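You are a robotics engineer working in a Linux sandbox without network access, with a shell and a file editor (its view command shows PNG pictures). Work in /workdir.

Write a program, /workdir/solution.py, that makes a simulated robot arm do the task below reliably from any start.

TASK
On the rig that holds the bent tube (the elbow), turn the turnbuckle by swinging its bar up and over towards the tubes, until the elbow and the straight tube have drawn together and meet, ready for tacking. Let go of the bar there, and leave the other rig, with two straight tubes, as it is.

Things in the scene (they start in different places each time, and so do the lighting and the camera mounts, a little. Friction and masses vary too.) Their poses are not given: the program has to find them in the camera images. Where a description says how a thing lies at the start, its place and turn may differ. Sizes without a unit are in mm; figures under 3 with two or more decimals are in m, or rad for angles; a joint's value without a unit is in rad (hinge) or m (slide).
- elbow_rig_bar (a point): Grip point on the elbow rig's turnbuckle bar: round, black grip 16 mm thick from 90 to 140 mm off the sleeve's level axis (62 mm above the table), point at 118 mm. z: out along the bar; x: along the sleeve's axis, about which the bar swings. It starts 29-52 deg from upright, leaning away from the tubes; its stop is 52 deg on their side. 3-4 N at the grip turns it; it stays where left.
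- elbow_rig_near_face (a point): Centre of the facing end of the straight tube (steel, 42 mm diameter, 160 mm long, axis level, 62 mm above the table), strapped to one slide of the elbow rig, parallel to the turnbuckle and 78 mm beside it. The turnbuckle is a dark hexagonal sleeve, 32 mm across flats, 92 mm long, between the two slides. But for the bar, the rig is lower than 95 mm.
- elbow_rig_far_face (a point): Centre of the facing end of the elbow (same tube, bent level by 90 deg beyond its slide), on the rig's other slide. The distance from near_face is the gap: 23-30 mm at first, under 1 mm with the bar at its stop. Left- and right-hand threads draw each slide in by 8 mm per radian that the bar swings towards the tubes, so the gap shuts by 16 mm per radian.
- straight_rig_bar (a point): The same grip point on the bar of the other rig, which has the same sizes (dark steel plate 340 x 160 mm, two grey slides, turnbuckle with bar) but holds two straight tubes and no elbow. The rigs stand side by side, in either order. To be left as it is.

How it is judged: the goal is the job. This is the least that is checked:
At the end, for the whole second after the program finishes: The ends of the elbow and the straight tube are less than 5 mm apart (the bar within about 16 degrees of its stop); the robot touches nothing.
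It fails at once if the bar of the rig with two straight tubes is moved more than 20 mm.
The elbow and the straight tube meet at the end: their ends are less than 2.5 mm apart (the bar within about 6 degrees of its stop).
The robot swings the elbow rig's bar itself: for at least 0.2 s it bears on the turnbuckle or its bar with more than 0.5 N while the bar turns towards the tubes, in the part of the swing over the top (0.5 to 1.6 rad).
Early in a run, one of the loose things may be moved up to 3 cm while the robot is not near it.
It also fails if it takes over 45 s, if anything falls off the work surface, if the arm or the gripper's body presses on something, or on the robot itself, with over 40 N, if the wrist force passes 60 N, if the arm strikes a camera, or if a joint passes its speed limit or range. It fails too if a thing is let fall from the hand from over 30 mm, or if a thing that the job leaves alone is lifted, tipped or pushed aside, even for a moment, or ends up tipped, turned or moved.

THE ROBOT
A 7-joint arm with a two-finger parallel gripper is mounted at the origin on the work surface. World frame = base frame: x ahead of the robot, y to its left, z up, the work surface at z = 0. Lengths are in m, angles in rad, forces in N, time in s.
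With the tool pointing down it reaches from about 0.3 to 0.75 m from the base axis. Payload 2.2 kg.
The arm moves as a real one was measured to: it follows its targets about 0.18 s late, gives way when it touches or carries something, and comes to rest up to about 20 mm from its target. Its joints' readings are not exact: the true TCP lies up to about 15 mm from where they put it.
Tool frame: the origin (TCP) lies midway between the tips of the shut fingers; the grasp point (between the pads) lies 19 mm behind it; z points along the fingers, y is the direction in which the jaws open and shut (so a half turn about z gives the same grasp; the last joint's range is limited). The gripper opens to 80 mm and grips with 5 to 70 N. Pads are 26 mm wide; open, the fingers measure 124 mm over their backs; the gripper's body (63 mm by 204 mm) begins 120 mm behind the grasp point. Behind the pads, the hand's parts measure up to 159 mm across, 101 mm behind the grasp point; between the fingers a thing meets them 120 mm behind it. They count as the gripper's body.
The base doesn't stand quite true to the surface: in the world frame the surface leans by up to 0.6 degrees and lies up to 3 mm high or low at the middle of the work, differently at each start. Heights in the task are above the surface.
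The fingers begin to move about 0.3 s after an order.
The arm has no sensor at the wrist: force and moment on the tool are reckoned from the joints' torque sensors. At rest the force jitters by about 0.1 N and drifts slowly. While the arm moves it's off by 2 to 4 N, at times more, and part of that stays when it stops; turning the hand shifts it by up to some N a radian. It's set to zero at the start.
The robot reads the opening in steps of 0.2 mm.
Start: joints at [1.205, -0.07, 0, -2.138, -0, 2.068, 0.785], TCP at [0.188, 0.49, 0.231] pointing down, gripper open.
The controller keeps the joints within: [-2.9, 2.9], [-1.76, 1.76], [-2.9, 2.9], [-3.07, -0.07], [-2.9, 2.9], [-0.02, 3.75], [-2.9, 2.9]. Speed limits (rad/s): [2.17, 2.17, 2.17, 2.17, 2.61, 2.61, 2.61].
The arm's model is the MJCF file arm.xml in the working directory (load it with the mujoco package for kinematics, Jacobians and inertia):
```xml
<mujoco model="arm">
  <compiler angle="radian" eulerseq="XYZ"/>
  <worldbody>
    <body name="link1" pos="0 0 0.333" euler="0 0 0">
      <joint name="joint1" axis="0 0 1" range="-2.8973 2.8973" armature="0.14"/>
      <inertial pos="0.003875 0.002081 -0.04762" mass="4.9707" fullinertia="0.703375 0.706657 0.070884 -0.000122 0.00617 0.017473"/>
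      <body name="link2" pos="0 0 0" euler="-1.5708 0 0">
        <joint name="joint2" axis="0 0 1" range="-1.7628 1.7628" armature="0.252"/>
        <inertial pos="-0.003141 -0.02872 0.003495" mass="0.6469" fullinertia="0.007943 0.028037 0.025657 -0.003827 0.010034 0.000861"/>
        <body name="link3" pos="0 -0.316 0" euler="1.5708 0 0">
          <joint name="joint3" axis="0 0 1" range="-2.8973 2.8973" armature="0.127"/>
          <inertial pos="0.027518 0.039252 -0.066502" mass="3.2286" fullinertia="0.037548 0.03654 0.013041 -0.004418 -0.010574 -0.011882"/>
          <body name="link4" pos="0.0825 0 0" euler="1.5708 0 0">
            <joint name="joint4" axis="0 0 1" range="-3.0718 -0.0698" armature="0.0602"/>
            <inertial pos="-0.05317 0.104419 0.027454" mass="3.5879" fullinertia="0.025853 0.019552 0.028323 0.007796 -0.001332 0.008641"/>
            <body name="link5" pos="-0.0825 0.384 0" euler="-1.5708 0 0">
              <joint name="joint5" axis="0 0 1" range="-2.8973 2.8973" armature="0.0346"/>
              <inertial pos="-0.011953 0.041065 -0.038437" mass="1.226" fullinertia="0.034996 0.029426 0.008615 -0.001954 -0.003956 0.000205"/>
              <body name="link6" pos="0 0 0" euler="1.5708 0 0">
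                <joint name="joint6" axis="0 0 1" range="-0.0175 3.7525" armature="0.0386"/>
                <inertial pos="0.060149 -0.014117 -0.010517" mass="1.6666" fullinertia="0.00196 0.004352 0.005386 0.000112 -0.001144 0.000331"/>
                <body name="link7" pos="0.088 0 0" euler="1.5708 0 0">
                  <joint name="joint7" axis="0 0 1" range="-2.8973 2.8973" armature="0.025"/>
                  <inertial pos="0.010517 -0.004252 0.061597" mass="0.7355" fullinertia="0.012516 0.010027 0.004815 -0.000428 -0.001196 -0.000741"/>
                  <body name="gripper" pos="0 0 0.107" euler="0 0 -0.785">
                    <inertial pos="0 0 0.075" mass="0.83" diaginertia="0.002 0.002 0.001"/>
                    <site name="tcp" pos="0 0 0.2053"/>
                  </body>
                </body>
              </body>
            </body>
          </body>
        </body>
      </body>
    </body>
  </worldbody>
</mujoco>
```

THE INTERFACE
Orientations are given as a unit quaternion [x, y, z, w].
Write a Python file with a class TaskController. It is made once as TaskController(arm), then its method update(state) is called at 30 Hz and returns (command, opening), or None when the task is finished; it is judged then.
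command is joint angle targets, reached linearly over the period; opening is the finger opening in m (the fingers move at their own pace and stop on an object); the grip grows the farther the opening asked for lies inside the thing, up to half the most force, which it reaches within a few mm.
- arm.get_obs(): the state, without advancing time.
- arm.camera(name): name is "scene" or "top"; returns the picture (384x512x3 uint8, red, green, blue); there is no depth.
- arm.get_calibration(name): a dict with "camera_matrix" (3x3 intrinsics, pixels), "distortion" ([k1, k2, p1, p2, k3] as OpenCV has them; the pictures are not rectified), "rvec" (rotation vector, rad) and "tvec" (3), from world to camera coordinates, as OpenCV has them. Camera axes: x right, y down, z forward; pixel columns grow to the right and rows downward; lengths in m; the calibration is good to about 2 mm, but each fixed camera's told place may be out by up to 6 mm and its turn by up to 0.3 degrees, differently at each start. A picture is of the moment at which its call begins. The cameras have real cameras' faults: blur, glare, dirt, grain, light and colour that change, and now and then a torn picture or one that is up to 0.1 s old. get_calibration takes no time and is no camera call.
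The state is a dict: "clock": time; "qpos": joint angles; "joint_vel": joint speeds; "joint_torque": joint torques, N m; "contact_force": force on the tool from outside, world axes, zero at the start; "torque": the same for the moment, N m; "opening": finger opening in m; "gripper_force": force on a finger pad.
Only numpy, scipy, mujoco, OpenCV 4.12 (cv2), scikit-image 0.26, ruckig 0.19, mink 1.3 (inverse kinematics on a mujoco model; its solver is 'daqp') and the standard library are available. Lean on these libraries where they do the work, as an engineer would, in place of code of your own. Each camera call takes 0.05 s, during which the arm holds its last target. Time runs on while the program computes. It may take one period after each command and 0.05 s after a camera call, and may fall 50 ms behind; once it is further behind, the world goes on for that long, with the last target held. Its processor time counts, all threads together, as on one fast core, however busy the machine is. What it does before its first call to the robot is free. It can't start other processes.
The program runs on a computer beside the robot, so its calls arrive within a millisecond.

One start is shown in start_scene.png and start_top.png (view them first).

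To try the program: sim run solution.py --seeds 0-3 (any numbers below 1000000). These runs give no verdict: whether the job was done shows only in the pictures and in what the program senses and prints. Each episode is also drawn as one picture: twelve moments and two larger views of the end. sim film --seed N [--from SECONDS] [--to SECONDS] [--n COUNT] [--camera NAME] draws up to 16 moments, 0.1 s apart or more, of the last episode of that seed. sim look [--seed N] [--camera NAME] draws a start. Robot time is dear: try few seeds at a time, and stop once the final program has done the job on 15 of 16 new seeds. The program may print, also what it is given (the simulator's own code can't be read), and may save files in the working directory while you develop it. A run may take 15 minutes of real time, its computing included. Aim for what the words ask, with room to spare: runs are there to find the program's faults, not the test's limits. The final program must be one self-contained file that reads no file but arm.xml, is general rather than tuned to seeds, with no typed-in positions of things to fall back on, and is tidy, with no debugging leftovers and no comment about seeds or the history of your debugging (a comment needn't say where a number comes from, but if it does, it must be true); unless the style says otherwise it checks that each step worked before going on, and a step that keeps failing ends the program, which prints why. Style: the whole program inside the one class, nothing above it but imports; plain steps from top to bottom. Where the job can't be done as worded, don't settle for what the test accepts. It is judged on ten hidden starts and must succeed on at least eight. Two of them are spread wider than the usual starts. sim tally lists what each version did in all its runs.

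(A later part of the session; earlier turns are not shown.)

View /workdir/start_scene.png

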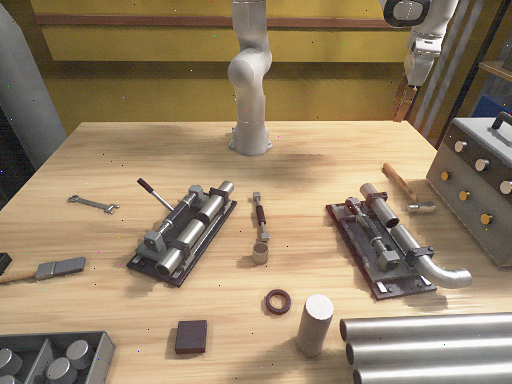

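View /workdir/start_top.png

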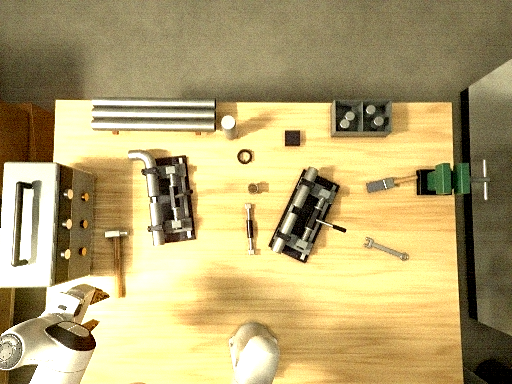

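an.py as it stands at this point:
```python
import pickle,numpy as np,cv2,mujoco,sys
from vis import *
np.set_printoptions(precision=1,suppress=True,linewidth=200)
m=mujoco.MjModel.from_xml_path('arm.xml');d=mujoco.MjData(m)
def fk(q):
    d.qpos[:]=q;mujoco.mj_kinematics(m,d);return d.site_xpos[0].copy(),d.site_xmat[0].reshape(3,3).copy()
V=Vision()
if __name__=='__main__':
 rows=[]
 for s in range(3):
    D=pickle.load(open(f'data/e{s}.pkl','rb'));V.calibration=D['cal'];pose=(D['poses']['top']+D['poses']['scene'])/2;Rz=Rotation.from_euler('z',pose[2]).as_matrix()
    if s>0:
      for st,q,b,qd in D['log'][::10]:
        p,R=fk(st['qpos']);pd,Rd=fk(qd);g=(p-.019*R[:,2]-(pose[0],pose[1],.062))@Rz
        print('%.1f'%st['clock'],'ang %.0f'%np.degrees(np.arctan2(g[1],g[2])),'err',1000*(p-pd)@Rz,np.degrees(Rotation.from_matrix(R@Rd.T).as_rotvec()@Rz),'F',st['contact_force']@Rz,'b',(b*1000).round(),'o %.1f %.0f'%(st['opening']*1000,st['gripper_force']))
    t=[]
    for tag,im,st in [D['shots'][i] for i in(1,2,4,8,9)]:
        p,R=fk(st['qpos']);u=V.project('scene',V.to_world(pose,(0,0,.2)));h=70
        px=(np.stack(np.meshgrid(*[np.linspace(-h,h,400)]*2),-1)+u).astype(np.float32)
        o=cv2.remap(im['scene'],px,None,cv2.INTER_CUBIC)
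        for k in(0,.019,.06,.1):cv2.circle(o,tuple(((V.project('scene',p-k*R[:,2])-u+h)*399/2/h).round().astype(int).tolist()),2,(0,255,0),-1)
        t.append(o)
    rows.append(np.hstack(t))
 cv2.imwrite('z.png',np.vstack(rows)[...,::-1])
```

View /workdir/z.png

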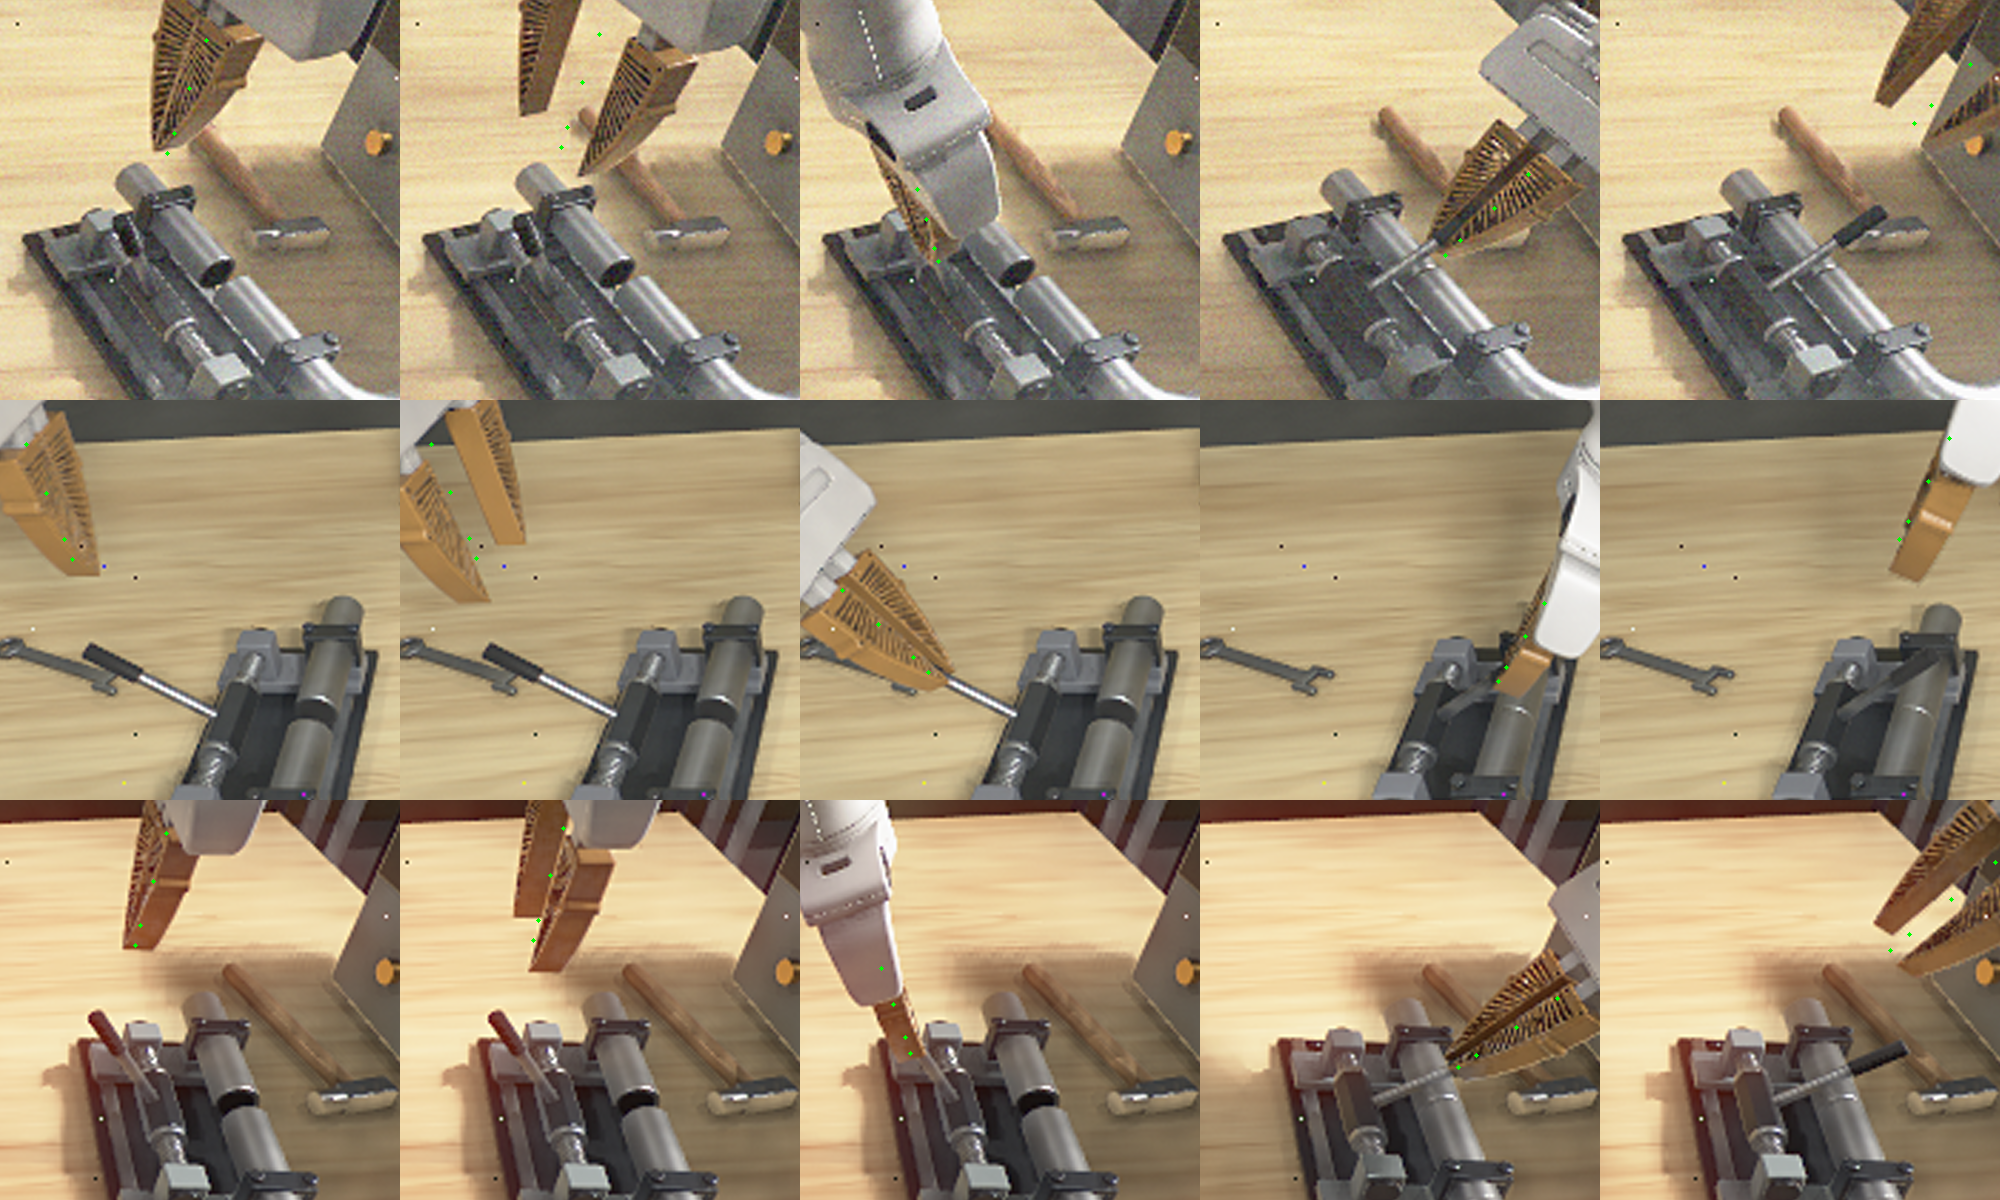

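```bash
cd /workdir; sim film --seed 2 --from 24.6 --to 27.2 --n 6 --camera top; cat > an2.py <<'E'
from an import *
D=pickle.load(open('data/e2.pkl','rb'))
np.set_printoptions(precision=3)
for st,q,b,qd in D['log']:
    if 25.8<st['clock']<26.5: p,R=fk(st['qpos']);print('%.2f'%st['clock'],p,d.xpos[4],d.xpos[6],d.xpos[7],st['contact_force'].round(1),st['torque'].round(1),st['joint_vel'].round(1))
X=[];Y=[]
for s in range(3):
    L=pickle.load(open(f'data/e{s}.pkl','rb'))['log']
    for (st,q,b,_),(s2,*_) in zip(L,L[1:]):
        if st['gripper_force']<1 and st['clock']<24: X.append(s2['joint_vel']);Y.append(q+b-s2['qpos'])
X=np.array(X);Y=np.array(Y)
for j in range(7):
    k=abs(X[:,j])>.01;A=np.c_[X[k,j],np.sign(X[k,j]),np.ones(k.sum())];c=np.linalg.lstsq(A,Y[k,j])[0];print(j,c,(A@c-Y[k,j]).std().round(4))
E
python3 an2.py; ls -t pics | head -1
```

View /workdir/pics/film_21_2.png

```text
picture: /workdir/pics/part_0_2.png
25.83 [0.533 0.411 0.12 ] [0.225 0.229 0.393] [0.499 0.509 0.428] [0.56  0.561 0.393] [ 0.8  0.1 -0.7] [ 0.9 -0.2  0. ] [-0.   0.  -0.   0.4 -0.  -0.4 -0. ]
25.87 [0.533 0.41  0.125] [0.225 0.229 0.393] [0.499 0.508 0.433] [0.561 0.56  0.398] [ 1.1  0.3 -0.7] [ 0.9 -0.2  0. ] [-0.  -0.   0.   0.4 -0.  -0.4 -0.1]
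25.90 [0.532 0.409 0.131] [0.225 0.229 0.392] [0.499 0.507 0.439] [0.561 0.559 0.404] [ 1.7  0.5 -1.8] [ 1.1 -0.3  0. ] [-0.   0.1 -0.   0.6 -0.  -0.6 -0.1]
25.93 [0.531 0.407 0.138] [0.226 0.229 0.39 ] [0.498 0.506 0.445] [0.561 0.557 0.41 ] [ 1.5  0.6 -0.4] [ 1.  -0.2  0. ] [ 0.   0.2 -0.   1.  -0.  -0.9 -0.2]
25.97 [0.53  0.406 0.145] [0.226 0.229 0.389] [0.498 0.505 0.452] [0.561 0.556 0.417] [-2.8 -2.3  3.2] [ 0.3  0.5 -0.2] [-0.   0.  -0.1  0.5  0.  -0.2 -0.1]
26.00 [0.532 0.407 0.149] [0.226 0.229 0.39 ] [0.498 0.505 0.456] [0.561 0.556 0.422] [ 0.7 -0.2  2.1] [ 0.7 -0.1  0. ] [-0.  -0.2 -0.  -0.2  0.   0.2 -0. ]
26.03 [0.535 0.408 0.152] [0.225 0.228 0.394] [0.497 0.504 0.46 ] [0.561 0.555 0.426] [-2.1 -1.7 -3.6] [ 0.7  0.4 -0.3] [ 0.  -0.5 -0.1 -0.6 -0.   0.6 -0. ]
26.07 [0.537 0.409 0.156] [0.225 0.228 0.398] [0.497 0.503 0.463] [0.56  0.555 0.431] [ 3.5  3.3 -2.9] [ 1.7 -0.7  0.1] [-0.  -0.2  0.   0.  -0.  -0.3 -0.1]
26.10 [0.532 0.403 0.161] [0.225 0.228 0.398] [0.496 0.503 0.468] [0.56  0.553 0.434] [4.3 2.4 4.9] [ 1.2 -0.7  0.2] [ 0.   0.2 -0.   0.7 -0.  -1.5 -0.4]
26.13 [0.528 0.4   0.168] [0.225 0.228 0.397] [0.496 0.502 0.474] [0.559 0.552 0.439] [-13.7 -14.2  -6.4] [-1.2  2.5 -1.3] [ 0.  -0.2 -0.1 -0.  -0.   0.4  0.1]
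26.17 [0.535 0.405 0.17 ] [0.225 0.227 0.4  ] [0.496 0.501 0.477] [0.56  0.552 0.444] [ 8.3  6.3 -2.3] [ 2.4 -1.8  0.6] [-0.  -0.3 -0.  -0.1 -0.   0.4 -0. ]
26.20 [0.536 0.405 0.175] [0.224 0.227 0.403] [0.495 0.5   0.482] [0.559 0.551 0.45 ] [-0.5 -0.9  0.7] [ 0.8 -0.1 -0.1] [-0.  -0.3 -0.  -0.2  0.   0.1 -0. ]
26.23 [0.54  0.409 0.181] [0.224 0.226 0.408] [0.494 0.499 0.489] [0.558 0.551 0.458] [-6.6 -5.9 -6.8] [ 0.1  1.1 -0.5] [ 0.  -0.6 -0.1 -0.6  0.   1.2  0.1]
26.27 [0.545 0.412 0.187] [0.223 0.225 0.414] [0.493 0.498 0.496] [0.558 0.55  0.467] [10.   8.8 -0.7] [ 2.4 -2.1  0.8] [ 0.  -0.5 -0.  -0.1 -0.  -0.4 -0.2]
26.30 [0.538 0.404 0.196] [0.222 0.225 0.416] [0.491 0.497 0.504] [0.556 0.548 0.473] [3.2 3.1 5.7] [ 1.1 -0.7  0.3] [ 0.   0.1  0.   0.7 -0.1 -2.  -0.5]
26.33 [0.526 0.394 0.204] [0.222 0.225 0.413] [0.49  0.496 0.509] [0.555 0.545 0.475] [-4.  -2.7  2.7] [ 0.2  0.5 -0.3] [ 0.1  0.4 -0.1  0.9  0.  -1.8 -0.5]
26.37 [0.517 0.386 0.208] [0.223 0.226 0.409] [0.489 0.497 0.511] [0.554 0.544 0.475] [-3.  -2.4  0.6] [ 0.5  0.3 -0.2] [ 0.1  0.5 -0.2  1.   0.  -1.2 -0.4]
26.40 [0.514 0.382 0.21 ] [0.223 0.228 0.403] [0.487 0.497 0.513] [0.552 0.543 0.475] [-2.3 -1.9 -2. ] [ 0.6  0.2 -0.1] [ 0.1  0.6 -0.3  1.1 -0.  -0.7 -0.3]
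26.43 [0.514 0.381 0.212] [0.224 0.229 0.397] [0.485 0.498 0.514] [0.551 0.543 0.477] [-0.4 -1.1 -1.7] [ 0.8 -0.  -0. ] [ 0.1  0.5 -0.3  1.1 -0.  -0.3 -0.2]
26.47 [0.515 0.383 0.214] [0.224 0.23  0.392] [0.483 0.499 0.516] [0.549 0.544 0.48 ] [ 0.9 -0.3 -1.8] [ 1.  -0.2  0.1] [ 0.1  0.4 -0.2  1.  -0.  -0.2 -0.2]
0 [ 0.168  0.004 -0.005] 0.0103
1 [ 0.227  0.015 -0.017] 0.026
2 [0.136 0.004 0.008] 0.0065
3 [ 0.221  0.02  -0.008] 0.0235
4 [0.161 0.006 0.013] 0.0115
5 [ 0.179  0.021 -0.004] 0.0151
6 [ 0.161  0.017 -0.003] 0.0153
part_0_2.png
```

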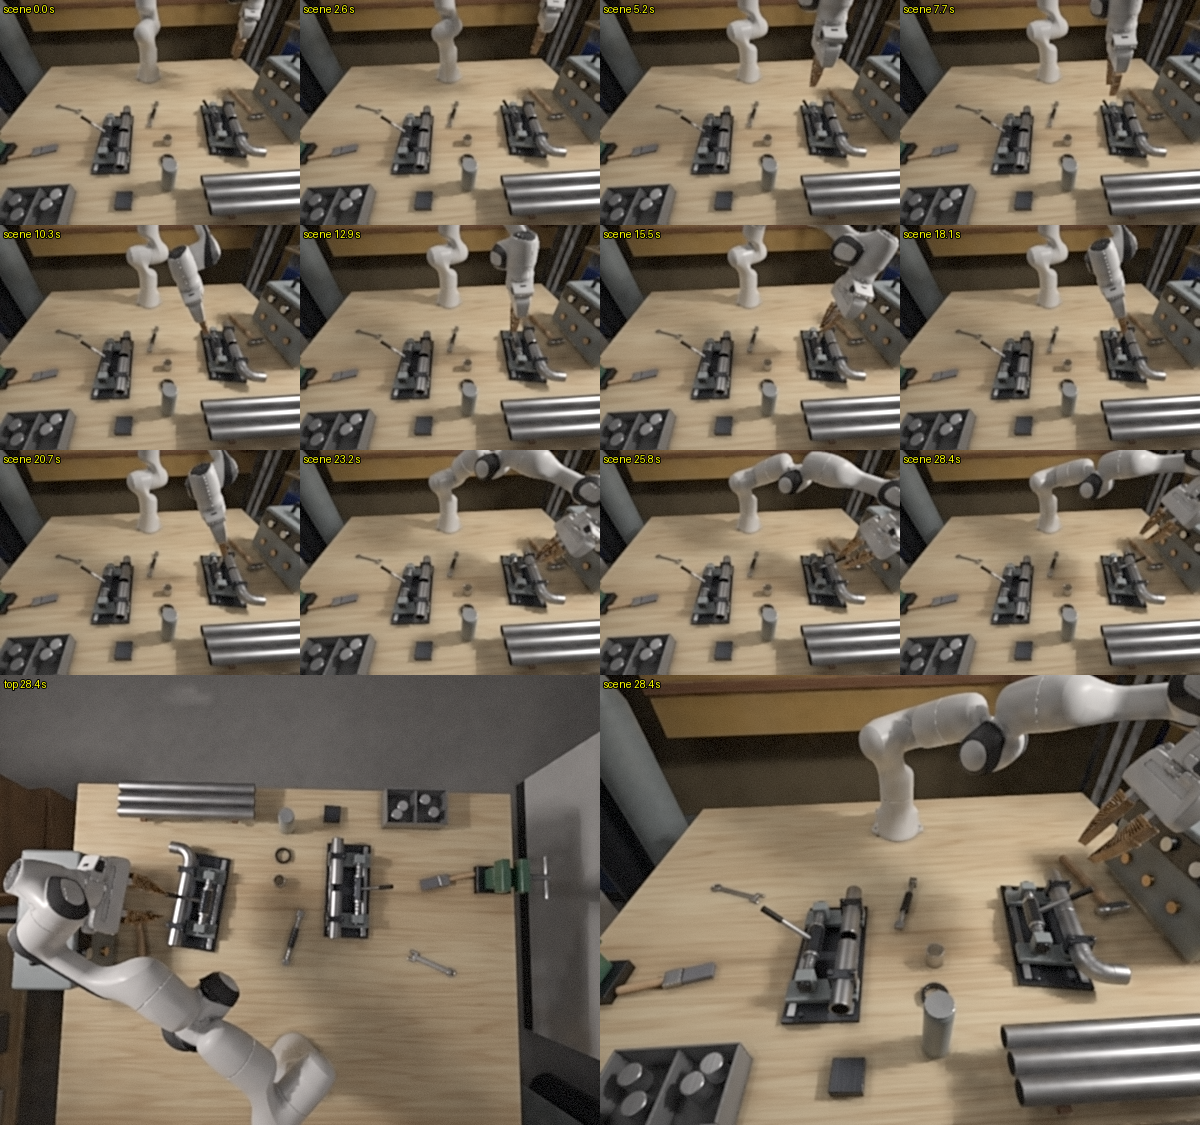

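```bash
cd /workdir; cat > solution.py <<'E'
import cv2
import mink
import mujoco
import numpy as np
from scipy.optimize import least_squares
from scipy.spatial.transform import Rotation


class TaskController:
    """Shuts the gap on the elbow rig by swinging its turnbuckle bar over to the stop.

    The rigs are found by fitting a model of them to the pictures. The hand grips the bar with
    its jaws along the sleeve's axis and turns with it, taking a fresh grip half way.

    A rig's pose is (x, y, yaw) of its frame: origin on the table under the sleeve's middle,
    x along the sleeve, y towards the tubes. The bar's angle and the hand's tilt are counted
    from upright, positive towards the tubes. Methods that move the arm are generators that
    yield one command per period.
    """

    PERIOD = 1 / 30
    LAG = 0.2                    # the arm follows its targets about this late
    JOINT_SLACK = np.array([0.008, 0.015, 0.006, 0.02, 0.008, 0.02, 0.016])  # lost to friction
    GRASP_DEPTH = 0.019          # from the TCP back to the grasp point
    EASY_REACH = 0.67            # shoulder to wrist, with the arm's elbow still well bent
    HOVER_HEIGHT = 0.29
    OPEN = 0.07

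    AXIS_HEIGHT = 0.062
    PLATE_OFFSET = 0.031         # from the sleeve's axis to the plate's middle
    GRIP_RADIUS = 0.116
    STOP = np.radians(52)
    MET = np.radians(48)         # a bar seen beyond this has shut the gap
    LONGEST_STROKE = np.radians(58)
    STOP_FORCE = 11.0            # well above what turns the bar
    LAST_STROKE_TIME = 31.0      # a stroke begun later might not end in time

    COMMON, BAR, ELBOW, STRAIGHT = range(4)                                   # geom groups
    TABLE, PLATE, RAIL, SLIDE, STRAP, SCREW, SLEEVE, TUBE, SHAFT, GRIP = range(10)  # finishes

    class Failure(Exception):
        """A step has failed for good."""

    def __init__(self, arm):
        cv2.setNumThreads(1)
        self.rig = self.build_rig()
        self.rig_data = mujoco.MjData(self.rig)

        model = mujoco.MjModel.from_xml_path("arm.xml")
        model.joint("joint4").range[1] = -0.7  # keeps clear of the stretched-out singularity
        self.planned = mink.Configuration(model)
        self.measured = mink.Configuration(model)
        self.tool_task = mink.FrameTask("tcp", "site", 1.0, 0.3, lm_damping=1.0)
        self.elbow_task = mink.PostureTask(model, [0, 0, 0.01, 0, 0, 0, 0])
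        self.elbow_task.set_target(np.zeros(7))
        self.limits = [mink.ConfigurationLimit(model),
                       mink.VelocityLimit(model, {f"joint{i}": 1.5 for i in range(1, 8)})]

        self.arm = arm
        self.calibration = {name: arm.get_calibration(name) for name in ("scene", "top")}
        self.state = arm.get_obs()
        self.planned.update(self.state["qpos"])
        self.target = self.hand_pose()
        self.opening = self.OPEN
        self.slack = np.zeros(7)
        self.trim = np.zeros(7)
        self.pivot = self.axes = None  # the sleeve's middle and the rig's axes, as the joints read
        self.steps = self.run()

    def update(self, state):
        self.state = state
        try:
            return next(self.steps, None)
        except self.Failure as why:
            print("Stopped:", why)
            return None

    # ---- The job ----

    def run(self):
        # 1. Find the elbow rig while the arm is out of the way.
        poses, pictures = self.find_elbow_rig()
        angles = np.radians(np.arange(-56, 57, 2.0))
        evidence = sum(self.bar_evidence(name, pictures[name], poses[name], angles) for name in poses)
        angle = angles[evidence.argmax()]
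        seen = poses["scene"]
        pose = np.mean(list(poses.values()), axis=0)
        self.place_pivot(pose, np.zeros(3))

        # 2. Hover over the bar. See whether the rig has moved, and where the fingers truly are.
        yield from self.hover(self.grip_point(angle), arch=0.04)
        yield from self.settle()
        picture = self.picture("scene")
        moved = self.find_again(picture, seen) - seen
        seen, pose = seen + moved, pose + moved
        self.place_pivot(pose, self.aim_correction(pictures["scene"], picture, seen - pose))
        angle = angles[(evidence / 2 + self.bar_evidence("scene", picture, seen, angles)).argmax()]

        for _ in range(3):
            # 3. Swing the bar to its stop, let go and rise clear.
            outcome = yield from self.turn_bar(angle)
            yield from self.hover(self.hand_pose()[0])

            # 4. See that it got there; if not, go on from where it is.
            angle = angles[self.bar_evidence("scene", self.picture("scene"), seen, angles).argmax()]
            print(f"{outcome}; the bar is seen at {np.degrees(angle):.0f} degrees.")
            if angle >= self.MET:
                print("Done: the tubes have met.")
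                return
            if self.state["clock"] > self.LAST_STROKE_TIME:
                raise self.Failure("the bar is short of its stop, with no time for another try")
        raise self.Failure("the bar is short of its stop after three tries")

    def turn_bar(self, angle):
        """Takes the bar to its stop in equal strokes. Ends with the hand open and says how it went."""
        point = self.grip_point(angle)
        for strokes_left in range(int(np.ceil((self.STOP - angle) / self.LONGEST_STROKE)), 0, -1):
            if self.state["clock"] > self.LAST_STROKE_TIME:
                return "Ran out of time"
            sweep = (self.STOP - angle) / strokes_left
            tilt = self.first_tilt(angle, sweep)
            yield from self.move(point, self.hand_turn(tilt))
            yield from self.settle()
            yield from self.set_jaws(0.0)
            if not self.holding():
                yield from self.set_jaws(self.OPEN)
                return "Missed the grip"

            blocked = yield from self.swing(tilt, sweep, to_stop=strokes_left == 1)
            held = self.holding()
            point = self.hand_pose()[0]
            angle = self.polar(point)[0]
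            yield from self.set_jaws(self.OPEN)
            if not held:
                return "Lost the grip"
            if blocked:
                return "Felt the bar stop"
        return "Felt no stop"

    def swing(self, tilt, sweep, to_stop):
        """Turns the held bar, giving way to forces that don't turn it. True if it came to a stop."""
        start, radius, along = self.polar(self.hand_pose()[0])
        end = start + sweep + (0.6 if to_stop else 0.0)
        aim, speed, give, history, blocked = start, 0.0, np.zeros(2), [], False
        while self.holding() and aim < end and not blocked and len(history) * self.PERIOD < 6.0:
            angle, resistance, side_forces = self.bar_load()
            history.append(angle)
            pressing = resistance > self.STOP_FORCE
            blocked = pressing and len(history) > 12 and angle - history[-12] < 0.015
            wanted = 0.0 if pressing else 0.5 if aim < start + sweep - 0.1 else 0.2
            speed += np.clip(wanted - speed, -2.0 * self.PERIOD, self.PERIOD)
            aim += speed * self.PERIOD
            give = np.clip(give + 0.002 * side_forces * self.PERIOD, -0.025, 0.025)
            # The hand's tilt keeps pace with the bar itself, so that the bar isn't twisted in the pads.
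            turn = self.hand_turn(tilt + min(aim, angle + speed * self.LAG) - start)
            yield self.command(self.grip_point(aim, radius + give[0], along + give[1]), turn)

        # Ease off, so that the hand doesn't spring forward on letting go.
        for _ in range(18 if blocked else 9):
            if self.bar_load()[1] > 0.7 * self.STOP_FORCE:
                aim -= 0.15 * self.PERIOD
            yield self.command(self.grip_point(aim, radius + give[0], along + give[1]), self.target[1])
        return blocked

    def holding(self):
        return 0.009 < self.state["opening"] < 0.02 and self.state["gripper_force"] > 10

    def bar_load(self):
        """The held bar's angle, its force against the swing, and its forces along bar and sleeve."""
        angle = self.polar(self.hand_pose()[0])[0]
        x, y, z = self.state["contact_force"] @ self.axes
        c, s = np.cos(angle), np.sin(angle)
        return angle, z * s - y * c, np.array([y * s + z * c, x])

    # ---- The swing's geometry ----

    def place_pivot(self, pose, correction):
        self.pivot = np.array([pose[0], pose[1], self.AXIS_HEIGHT]) + correction
        self.axes = Rotation.from_euler("z", pose[2]).as_matrix()

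    def grip_point(self, angle, radius=GRIP_RADIUS, along=0.0):
        return self.pivot + self.axes @ (along, radius * np.sin(angle), radius * np.cos(angle))

    def polar(self, point):
        """The inverse of grip_point."""
        x, y, z = (point - self.pivot) @ self.axes
        return np.arctan2(y, z), np.hypot(y, z), x

    def hand_turn(self, tilt):
        """Fingers down but for the tilt, jaws along the sleeve, the way round that suits joint 7."""
        way = np.copysign(1, self.axes[0, 0])
        down = np.array([[0, way, 0], [way, 0, 0], [0, 0, -1]])
        return self.axes @ Rotation.from_euler("x", -tilt).as_matrix() @ down

    def first_tilt(self, angle, sweep):
        """The tilt to begin a stroke with: evenly about upright, as far as the arm's reach allows."""
        def stretch(tilt):
            return max(self.EASY_REACH, *(self.reach(self.grip_point(angle + a), self.hand_turn(tilt + a))
                                          for a in (0, sweep)))

        leans = sorted(np.radians(np.arange(-26, 27, 2)), key=abs)
        return min((lean - sweep / 2 for lean in leans), key=stretch)

    def reach(self, point, turn):
        """The distance from shoulder to wrist that a pose of the hand calls for."""
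        x, y, z = (point - (0, 0, 0.333)) @ turn
        return np.hypot(np.hypot(x, y) - 0.088, z + self.GRASP_DEPTH - 0.3123)

    # ---- Moving the arm ----

    def hand_pose(self):
        """The grasp point and the tool's axes, by the joints' readings."""
        self.measured.update(self.state["qpos"])
        tcp = self.measured.get_transform_frame_to_world("tcp", "site")
        turn = tcp.rotation().as_matrix()
        return tcp.translation() - self.GRASP_DEPTH * turn[:, 2], turn

    def command(self, point, turn):
        """One period's command towards a pose of the hand, with the joints' slack taken up."""
        self.target = point, turn
        self.tool_task.set_target(mink.SE3.from_rotation_and_translation(
            mink.SO3.from_matrix(turn), point + self.GRASP_DEPTH * turn[:, 2]))
        velocity = mink.solve_ik(self.planned, [self.tool_task, self.elbow_task], self.PERIOD, "daqp",
                                 damping=1e-4, limits=self.limits)
        self.planned.integrate_inplace(velocity, self.PERIOD)
        self.slack = np.clip(self.slack + velocity * self.PERIOD, -self.JOINT_SLACK, self.JOINT_SLACK)
        return self.planned.q + self.slack + self.trim, self.opening

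    def move(self, point, turn, arch=0.0):
        """Moves the hand smoothly through free space, along a line raised in the middle by arch."""
        from_point, from_turn = self.target
        spin = Rotation.from_matrix(turn @ from_turn.T).as_rotvec()
        duration = max(1.3, np.linalg.norm(point - from_point) / 0.25, np.linalg.norm(spin) / 0.6)
        for share in np.linspace(0, 1, round(duration / self.PERIOD)):
            if np.linalg.norm(self.state["contact_force"]) > 25:
                raise self.Failure("the hand ran into something")
            share = share ** 2 * (3 - 2 * share)
            self.trim *= 0.97
            yield self.command(from_point + share * (point - from_point) + (0, 0, arch * np.sin(np.pi * share)),
                               Rotation.from_rotvec(share * spin).as_matrix() @ from_turn)

    def hover(self, point, arch=0.0):
        yield from self.move(np.array([point[0], point[1], self.HOVER_HEIGHT]), self.hand_turn(0.0), arch)
        yield from self.pause(self.LAG)

    def pause(self, duration):
        for _ in range(round(duration / self.PERIOD)):
            yield self.command(*self.target)

    def settle(self):
        """Trims the joint targets until the hand rests on its target."""
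        yield from self.pause(self.LAG)
        for _ in range(45):
            miss = np.linalg.norm(self.hand_pose()[0] - self.target[0])
            if miss < 0.0025 and np.abs(self.state["joint_vel"]).max() < 0.02:
                return
            self.trim = np.clip(self.trim + 2.5 * self.PERIOD * (self.planned.q - self.state["qpos"]), -0.06, 0.06)
            yield self.command(*self.target)
        if miss > 0.02:
            raise self.Failure(f"the hand stays {1000 * miss:.0f} mm from its target")

    def set_jaws(self, opening):
        """Opens or shuts the jaws and waits until they are there or grip something firmly."""
        self.opening = opening
        for _ in range(60):
            yield self.command(*self.target)
            if abs(self.state["opening"] - opening) < 0.004:
                return
            if opening == 0 and self.holding():
                yield from self.pause(self.LAG)
                return
        if opening > 0:
            raise self.Failure("the jaws don't open")

    # ---- Finding things in the pictures ----

    def picture(self, camera):
        """The median of three pictures, which drops torn ones, in Lab with colour stressed over shade."""
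        rgb = np.median([self.arm.camera(camera) for _ in range(3)], axis=0).astype(np.float32)
        return cv2.cvtColor(rgb / 255, cv2.COLOR_RGB2Lab) * np.float32([1, 1.5, 1.5])

    def find_elbow_rig(self):
        """The elbow rig's pose as each camera that can be trusted sees it, and the pictures."""
        for _ in range(3):
            pictures = {name: self.picture(name) for name in self.calibration}
            rigs = [self.fit_on_plate(pictures, plate) for plate in self.find_plates(pictures)]
            elbows = [sum(self.elbow_evidence(name, pictures[name], poses[name]) for name in poses)
                      for poses in rigs]
            if max(elbows) > 0.1 and np.ptp(elbows) > 0.25:
                return rigs[np.argmax(elbows)], pictures
        raise self.Failure("can't make out which rig holds the elbow")

    def find_plates(self, pictures):
        """Rough poses of the two plates: dark, colourless oblongs in the pictures laid on the table."""
        cell, half = 0.008, 30
        xs, ys = np.arange(0.0, 1.0, cell), np.arange(-0.8, 0.8, cell)
        table = np.stack(np.broadcast_arrays(xs[:, None], ys, 0.03), axis=-1)
        maps = [self.sample(picture[..., 0] + picture[..., 2], self.project(name, table))
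                for name, picture in pictures.items()]
        x, y = np.mgrid[-half:half + 1, -half:half + 1] * cell
        yaws, scores = np.radians(np.arange(-90, 90, 5)), []
        for c, s in zip(np.cos(yaws), np.sin(yaws)):
            outside = np.maximum(abs(x * c + y * s) - 0.17, abs(y * c - x * s) - 0.08)
            scores.append(sum(self.match(each, outside > 0, outside < 0.04) for each in maps))
        best, best_yaw = np.max(scores, axis=0), yaws[np.argmax(scores, axis=0)]
        plates = []
        for _ in range(2):
            j, i = cv2.minMaxLoc(best)[3]
            plates.append((xs[i + half], ys[j + half], best_yaw[i, j]))
            cv2.circle(best, (j, i), round(0.17 / cell), -2, cv2.FILLED)
        return plates

    def fit_on_plate(self, pictures, plate):
        """The pose of the rig on a plate, by camera. The top one, prone to glare, counts if it agrees."""
        ways = []
        for yaw in (plate[2], plate[2] + np.pi):
            guess = np.append(self.to_world((*plate[:2], yaw), (0, -self.PLATE_OFFSET, 0))[:2], yaw)
            ways.append({name: self.fit_rig(name, pictures[name], guess, (2,)) for name in pictures})
        fits = max(ways, key=lambda way: sum(quality for _, quality in way.values()))
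        poses = {name: self.fit_rig(name, pictures[name], fits[name][0])[0] for name in pictures}
        if np.any(abs(poses["top"] - poses["scene"]) > (0.03, 0.025, 0.08)):
            del poses["top"]
        return poses

    def find_again(self, picture, pose):
        """The rig's pose in a new scene picture, should it have been moved a few centimetres."""
        shifts = self.grid((-0.02, 0, 0.02), (-0.02, 0, 0.02), (0,))
        fits = [self.fit_rig("scene", picture, pose + shift, (2,)) for shift in shifts]
        guesses = pose, max(fits, key=lambda fit: fit[1])[0]
        return max((self.fit_rig("scene", picture, guess, (1, 0.7)) for guess in guesses),
                   key=lambda fit: fit[1])[0]

    def fit_rig(self, camera, picture, pose, blurs=(1.5, 1, 0.7, 0.7)):
        """Shifts the model until each of its faces covers one even colour.

        Returns the pose and the share of the colours' variance that the faces account for.
        """
        box = self.grid((-0.19, 0.19), (-0.07, 0.13), (0, 0.06))
        nudges = np.array([0.001, 0.001, 0.008])

        def colours(shift):
            return self.sample(soft, self.project(camera, self.to_world(pose + shift, points)))

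        def misfit(shift):
            found = colours(shift)
            return (found - self.paint(found, faces)).ravel()

        def slopes(shift):
            return np.stack([misfit(shift + d) - misfit(shift - d) for d in np.diag(nudges)], 1) / (2 * nudges)

        for blur in blurs:
            soft = cv2.GaussianBlur(picture, None, blur)
            pixels = self.pixels_within(camera, self.to_world(pose, box), max(blur, 1))
            _, faces, points = self.render(pose, self.rays(camera, pixels), [self.COMMON])
            fit = least_squares(misfit, np.zeros(3), slopes, x_scale=10 * nudges, max_nfev=6, ftol=1e-3)
            pose = pose + fit.x
        return pose, 1 - 2 * fit.cost / (len(points) * colours(0).var(axis=0).sum() + 1e-6)

    def elbow_evidence(self, camera, picture, pose):
        """Above zero if an elbow accounts for the rig's far end better than a straight tube does."""
        box = self.grid((0.13, 0.215), (0.045, 0.165), (0.04, 0.085))
        pixels = self.pixels_within(camera, self.to_world(pose, box), 1)
        colours, rays = self.sample(picture, pixels), self.rays(camera, pixels)
        misfits = []
        for end in (self.STRAIGHT, self.ELBOW):
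            faces = self.render(pose, rays, [self.COMMON, end])[1]
            misfits.append(np.mean((colours - self.paint(colours, faces)) ** 2) + 10)
        return np.log(misfits[0] / misfits[1])

    def bar_evidence(self, camera, picture, pose, angles):
        """How well each angle of the bar, with the gap that goes with it, accounts for the picture."""
        fan = [(x, r * np.sin(a), self.AXIS_HEIGHT + r * np.cos(a))
               for x, r, a in self.grid((-0.025, 0.025), (0, 0.15), np.linspace(-1.1, 1.1, 9))]
        gap = self.grid((-0.025, 0.025), (0.1,), (self.AXIS_HEIGHT,))
        pixels = self.pixels_within(camera, self.to_world(pose, np.vstack([fan, gap])), 0.8)
        colours, rays = self.sample(picture, pixels), self.rays(camera, pixels)
        black = np.median(colours[colours[:, 0] <= np.percentile(colours[:, 0], 15)], axis=0)
        misfits = []
        for angle in angles:
            finish, faces, _ = self.render(pose, rays, [self.COMMON, self.ELBOW, self.BAR], angle)
            painted = self.paint(colours, faces)
            painted[finish == self.GRIP] = (painted[finish == self.GRIP] + black) / 2
            misfits.append(np.linalg.norm(colours - painted, axis=1).mean() + 1)
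        return len(pixels) * np.log(np.median(misfits) / misfits)

    def aim_correction(self, before, picture, camera_error):
        """What to add to a place for the fingers to get there, across the scene camera's line of sight.

        The fingers' outline is sought in what has changed since the picture without the arm.
        camera_error is by how much that camera misplaces the rig.
        """
        point, turn = self.hand_pose()
        tip = point + self.GRASP_DEPTH * turn[:, 2]
        centre = self.project("scene", tip)
        zoom, half, play = 3, 120, 36

        def draw(depth, margin):
            image = np.zeros((2 * half + 1, 2 * half + 1), np.uint8)
            for side in (-1, 1):
                wedge = [(x, side * (self.state["opening"] / 2 + y), z)
                         for z, thickness in ((margin, 0.003), (-depth, 0.003 + 0.35 * depth))
                         for x in (-0.013 - margin, 0.013 + margin) for y in (-margin, thickness + margin)]
                outline = (self.project("scene", tip + wedge @ turn.T) - centre) * zoom + half
                cv2.fillConvexPoly(image, cv2.convexHull(np.round(outline).astype(np.int32)), 1)
            return image

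        span = np.arange(-half - play, half + play + 1, dtype=np.float32) / zoom
        change = self.sample(picture - before, np.dstack(np.meshgrid(span, span)) + centre)
        change = np.linalg.norm((change - np.median(change, axis=(0, 1))) * (0.7, 1.5, 1), axis=-1)
        scores = self.match(np.tanh(change / 25), draw(0.07, 0), draw(0.04, 0.008))
        _, score, _, spot = cv2.minMaxLoc(scores)
        if score < 0.5:
            print("The fingers can't be made out; going by the joints' readings alone.")
            return np.zeros(3)
        eye, (ray,) = self.rays("scene", (centre + (np.float32(spot) - play) / zoom)[None])
        correction = tip + (camera_error[0], camera_error[1], 0) - eye
        return correction - ray * (correction @ ray)

    # ---- The model of a rig ----

    def build_rig(self):
        """A rig in boxes and cylinders (mm), drawn with its gap shut. Joints: two slides, then the bar."""
        def geom(kind, finish, group=self.COMMON, **sizes):
            text = " ".join('%s="%s"' % (key, " ".join(str(mm / 1000) for mm in sizes[key])) for key in sizes)
            return f'<geom type="{kind}" user="{finish}" group="{group}" {text}/>'

        def rod(finish, x0, x1, y, radius, group=self.COMMON):
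            return geom("cylinder", finish, group, fromto=(x0, y, 62, x1, y, 62), size=(radius,))

        def slide(side, tubes):
            return ['<body><joint type="slide" axis="%d 0 0"/>' % side,
                    geom("box", self.SLIDE, pos=(95 * side, 31, 27), size=(24, 75, 6)),
                    geom("box", self.SLIDE, pos=(90 * side, 0, 53), size=(15, 17, 26)),
                    geom("box", self.STRAP, pos=(95 * side, 78, 58), size=(11, 27, 30)),
                    rod(self.SCREW, 0, 107 * side, 0, 12), *tubes, "</body>"]

        bend = [(117 + 48 * np.sin(a), 126 - 48 * np.cos(a), 62) for a in np.linspace(0, np.pi / 2, 5)]
        elbow = [geom("capsule", self.TUBE, self.ELBOW, fromto=a + b, size=(21,)) for a, b in zip(bend, bend[1:])]
        elbow.append(geom("cylinder", self.TUBE, self.ELBOW, fromto=bend[-1] + (165, 151, 62), size=(21,)))
        parts = [geom("plane", self.TABLE, size=(0, 0, 1000)),
                 geom("box", self.PLATE, pos=(0, 31, 5), size=(170, 80, 5)),
                 *(geom("box", self.RAIL, pos=(0, y, 16), size=(160, 7, 3)) for y in (-29, 91)),
                 rod(self.SLEEVE, -40, 40, 0, 17),
                 rod(self.SCREW, -46, 46, 0, 15),
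                 *slide(-1, [rod(self.TUBE, 0, -160, 78, 21)]),
                 *slide(1, [rod(self.TUBE, 0, 117, 78, 21), rod(self.TUBE, 117, 160, 78, 21, self.STRAIGHT), *elbow]),
                 f'<body pos="0 0 {self.AXIS_HEIGHT}"><joint axis="-1 0 0"/>',
                 geom("cylinder", self.SHAFT, self.BAR, fromto=(0, 0, 16, 0, 0, 90), size=(5,)),
                 geom("cylinder", self.GRIP, self.BAR, fromto=(0, 0, 90, 0, 0, 140), size=(8,)),
                 "</body>"]
        return mujoco.MjModel.from_xml_string(
            '<mujoco><size nuser_geom="1"/><worldbody>%s</worldbody></mujoco>' % "".join(parts))

    def render(self, pose, rays, groups, angle=np.radians(-40)):
        """What each ray meets: its finish, its face (finish and direction), and the point in the rig's frame."""
        turn = Rotation.from_euler("z", pose[2]).as_matrix()
        eye, directions = (rays[0] - (pose[0], pose[1], 0)) @ turn, rays[1] @ turn
        half_gap = 0.008 * max(self.STOP - angle, 0)
        self.rig_data.qpos[:] = half_gap, half_gap, angle
        mujoco.mj_kinematics(self.rig, self.rig_data)
        n = len(directions)
        geom, depth, normal = np.zeros(n, np.int32), np.zeros(n), np.zeros(3 * n)
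        shown = np.isin(range(6), groups).astype(np.uint8)
        mujoco.mj_multiRay(self.rig, self.rig_data, eye, directions.ravel(), shown, True, -1,
                           geom, depth, normal, n, 10.0)
        finish = np.where(geom < 0, self.TABLE, self.rig.geom_user[geom, 0]).astype(int)
        facing = (np.round(2 * normal.reshape(n, 3)).astype(int) + 2) @ (25, 5, 1)
        return finish, 125 * finish + facing, eye + depth[:, None] * directions

    @staticmethod
    def paint(colours, faces):
        """Each colour replaced by the mean of its face."""
        count = np.maximum(np.bincount(faces), 1)
        return np.stack([(np.bincount(faces, channel) / count)[faces] for channel in colours.T], axis=1)

    # ---- Camera geometry ----

    def project(self, camera, points):
        c = self.calibration[camera]
        local = points @ cv2.Rodrigues(c["rvec"])[0].T + c["tvec"]
        flat = local[..., :2] / local[..., 2:]
        flat *= 1 + c["distortion"][0] * (flat ** 2).sum(axis=-1, keepdims=True)  # the lenses have only k1
        return (flat * np.diag(c["camera_matrix"])[:2] + c["camera_matrix"][:2, 2]).astype(np.float32)

    def rays(self, camera, pixels):
        """The camera's place and the unit directions through the pixels."""
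        c = self.calibration[camera]
        turn = cv2.Rodrigues(c["rvec"])[0]
        flat = cv2.undistortPoints(pixels[:, None], c["camera_matrix"], c["distortion"])[:, 0]
        directions = np.c_[flat, np.ones(len(flat))] @ turn
        return -turn.T @ c["tvec"], directions / np.linalg.norm(directions, axis=1, keepdims=True)

    def pixels_within(self, camera, points, step):
        """A lattice of pixels that covers the points' outline."""
        hull = np.round(cv2.convexHull(self.project(camera, points))[:, 0] / step).astype(np.int32)
        corner = hull.min(axis=0)
        mask = cv2.fillConvexPoly(np.zeros(np.ptp(hull, axis=0)[::-1] + 1, np.uint8), hull - corner, 1)
        return ((np.argwhere(mask)[:, ::-1] + corner) * step).astype(np.float32)

    @staticmethod
    def sample(image, pixels):
        """The image's values at a list or a 2D array of pixels."""
        flat = pixels.reshape(-1, 2)
        rows = np.resize(flat, (len(flat) // 256 + 1, 256, 2))  # remap limits the length of a row
        values = cv2.remap(image, rows, None, cv2.INTER_LINEAR, borderMode=cv2.BORDER_REPLICATE)
        return np.resize(values, pixels.shape[:-1] + image.shape[2:])

    @staticmethod
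    def match(image, template, mask):
        scores = cv2.matchTemplate(np.float32(image), np.float32(template), cv2.TM_CCOEFF_NORMED,
                                   mask=np.float32(mask))
        return np.nan_to_num(scores, posinf=0, neginf=0).clip(-1, 1)

    @staticmethod
    def to_world(pose, points):
        c, s = np.cos(pose[2]), np.sin(pose[2])
        return np.asarray(points) @ np.array([[c, s, 0], [-s, c, 0], [0, 0, 1]]) + (pose[0], pose[1], 0)

    @staticmethod
    def grid(xs, ys, zs):
        return np.stack(np.meshgrid(xs, ys, zs), axis=-1).reshape(-1, 3)
E
cat > off.py <<'E'
import pickle,time,numpy as np,cv2
from solution import TaskController as T
np.set_printoptions(precision=3,suppress=True,linewidth=220)
class Arm:
    def __init__(s,cal,im): s.cal=cal;s.im=im;s.i=0
    def get_calibration(s,n):return s.cal[n]
    def get_obs(s):return dict(qpos=np.array([1.205,-.07,0,-2.138,0,2.068,.785]))
    def camera(s,n): s.i+=1;return s.im[n][s.i%len(s.im[n])]
A=np.radians(np.arange(-56,57,2.))
def pk(e):
    i=e.argmax();o=e[abs(A-A[i])>.13].max();return '%4.0f (%4.0f/%4.0f)'%(np.degrees(A[i]),e[i],o)
def fing(c,before,pic,rgb):
    rec=[]
    def m(a,b,k): r=T.match(a,b,k);rec.append((a,b,k,r));return r
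    c.match=m;cor=c.aim_correction(before,pic,np.zeros(3));del c.match;a,b,k,r=rec[0];_,sc,_,sp=cv2.minMaxLoc(r)
    p,R=c.hand_pose();span=np.arange(-156,157,dtype=np.float32)/3
    o=c.sample(rgb,np.dstack(np.meshgrid(span,span))+c.project('scene',p+.019*R[:,2]));g=np.dstack([a*255]*3).clip(0,255).astype(np.uint8)
    for x in(o,g):cv2.drawContours(x,cv2.findContours(b,0,1)[0],-1,(0,255,0),1,offset=sp)
    return cor,sc,np.hstack([o,g])
if __name__=='__main__':
  for s in range(16):
    d=pickle.load(open(f'data/s{s}.pkl','rb'));c=T(Arm({n:d[n]['cal'] for n in d},{n:d[n]['im'] for n in d}))
    t=time.process_time();P,F=c.find_elbow_rig();t1=time.process_time();E=[c.bar_evidence(n,F[n],P[n],A) for n in P];t2=time.process_time()
    a=np.random.rand()*7;again=c.find_again(F['scene'],P['scene']+(.03*np.cos(a),.03*np.sin(a),0))-P['scene']
    print(s,*P.values(),*map(pk,E),again,'%.2f %.2f %.2f'%(t1-t,t2-t1,time.process_time()-t2))
  rows=[]
  for s in range(3):
    D=pickle.load(open(f'data/e{s}.pkl','rb'));S=D['shots'];arm=Arm(D['cal'],{n:[v] for n,v in S[0][1].items()});c=T(arm);P,F=c.find_elbow_rig();r=[]
    for i in(1,2,9):
        arm.im={n:[v] for n,v in S[i][1].items()};c.state=S[i][2];pic=c.picture('scene')
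        cor,sc,o=fing(c,F['scene'],pic,S[i][1]['scene']);r.append(o)
        print(s,S[i][0],pk(c.bar_evidence('scene',pic,P['scene'],A)),cor*1000,sc,c.find_again(pic,P['scene'])-P['scene'])
    rows.append(np.hstack(r))
  cv2.imwrite('z.png',np.vstack(rows)[...,::-1])
E
OMP_NUM_THREADS=1 OPENBLAS_NUM_THREADS=1 python3 off.py
```

View /workdir/z.png

```text
0 [0.539 0.308 0.211] [0.554 0.308 0.234]  -50 ( 327/ 315)  -32 ( 147/ 104) [-0.001  0.001  0.007] 0.75 0.13 0.26
1 [ 0.5   -0.256 -0.134] [ 0.488 -0.247 -0.133]  -50 (3633/1156)  -46 ( 597/ 548) [ 0.002 -0.     0.   ] 0.73 0.15 0.28
2 [ 0.519  0.313 -0.161] [ 0.527  0.311 -0.153]  -38 ( 304/ 120)  -36 ( 155/ 127) [-0.001 -0.    -0.001] 0.72 0.13 0.25
3 [ 0.541 -0.191 -0.061] [ 0.538 -0.197 -0.059]  -48 (3061/1046)  -56 ( 402/ 374) [0.    0.    0.002] 0.68 0.13 0.25
4 [0.505 0.347 0.286] [0.511 0.342 0.294]  -52 ( 570/ 560)  -40 ( 184/ 132) [-0.001 -0.001  0.001] 0.74 0.13 0.25
5 [ 0.546 -0.288 -0.397] [ 0.539 -0.285 -0.411]  -28 (1943/ 885)  -28 ( 492/ 319) [-0.     0.    -0.002] 0.78 0.14 0.28
6 [ 0.472  0.322 -0.   ] [0.469 0.316 0.004]  -48 ( 714/ 558)  -48 ( 288/ 192) [0.    0.    0.001] 0.73 0.12 0.21
7 [ 0.42  -0.268  0.001] [ 0.42  -0.272  0.003]  -40 (2529/ 736)  -40 ( 429/ 363) [-0.002  0.    -0.   ] 0.70 0.13 0.22
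8 [0.519 0.33  0.514] [0.511 0.332 0.518]  -40 ( 721/ 481)  -40 ( 303/ 191) [ 0.002  0.    -0.   ] 0.70 0.12 0.23
9 [ 0.447 -0.094  0.017] [ 0.454 -0.093  0.018]  -40 (2572/ 764)  -40 ( 291/ 225) [-0.001  0.    -0.001] 0.62 0.13 0.19
10 [ 0.483  0.21  -0.194] [ 0.482  0.205 -0.196]  -30 (1794/ 301)  -38 (  55/  42) [-0.001  0.001 -0.002] 0.67 0.13 0.22
11 [ 0.413  0.33  -0.262] [ 0.406  0.335 -0.244]  -38 ( 683/ 227)  -38 (  76/  58) [-0.002  0.    -0.001] 0.71 0.13 0.20
12 [ 0.528 -0.277 -0.324] [ 0.524 -0.275 -0.318]  -30 (2407/1176)  -30 ( 473/ 369) [-0. -0.  0.] 0.66 0.13 0.24
13 [ 0.44  -0.309  0.037] [ 0.444 -0.309  0.041]  -28 (3057/ 702)  -28 ( 549/ 410) [-0.001 -0.     0.   ] 0.69 0.12 0.20
14 [ 0.575 -0.306 -0.158] [ 0.574 -0.306 -0.15 ]  -38 (1746/ 640)  -36 ( 396/ 349) [-0.  0. -0.] 0.71 0.15 0.29
15 [ 0.464  0.16  -0.48 ] [ 0.459  0.162 -0.477]  -30 (2703/ 482)  -28 ( 144/  73) [-0.     0.    -0.001] 0.65 0.12 0.20
0 shut  -30 ( 273/ 260) [ 3.432  0.664 -4.016] 0.736031174659729 [-0.002  0.002  0.02 ]
0 open  -56 ( 297/ 286) [ 2.721  0.029 -3.605] 0.7169577479362488 [-0.002  0.003  0.025]
0 final   46 ( 378/ 144) [2.053 4.717 2.237] 0.6937835812568665 [ 0.004  0.001 -0.   ]
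1 shut  -50 (3638/1337) [-5.371 -4.416 11.407] 0.9080345034599304 [ 0.    -0.     0.001]
1 open  -50 (3570/1307) [-3.    -8.544 10.622] 0.9128597974777222 [ 0.    -0.     0.001]
1 final   52 (1658/1174) [-4.857 -9.923 10.028] 0.8240998387336731 [ 0.002 -0.     0.004]
2 shut  -38 ( 293/ 124) [-2.533 -2.117  2.197] 0.9418872594833374 [ 0. -0.  0.]
2 open  -38 ( 294/ 128) [-2.319 -2.809  1.427] 0.8640943765640259 [ 0. -0.  0.]
2 final   50 ( 648/ 338) [-0.166 -1.231 -1.04 ] 0.8544031381607056 [-0.    -0.     0.001]
```

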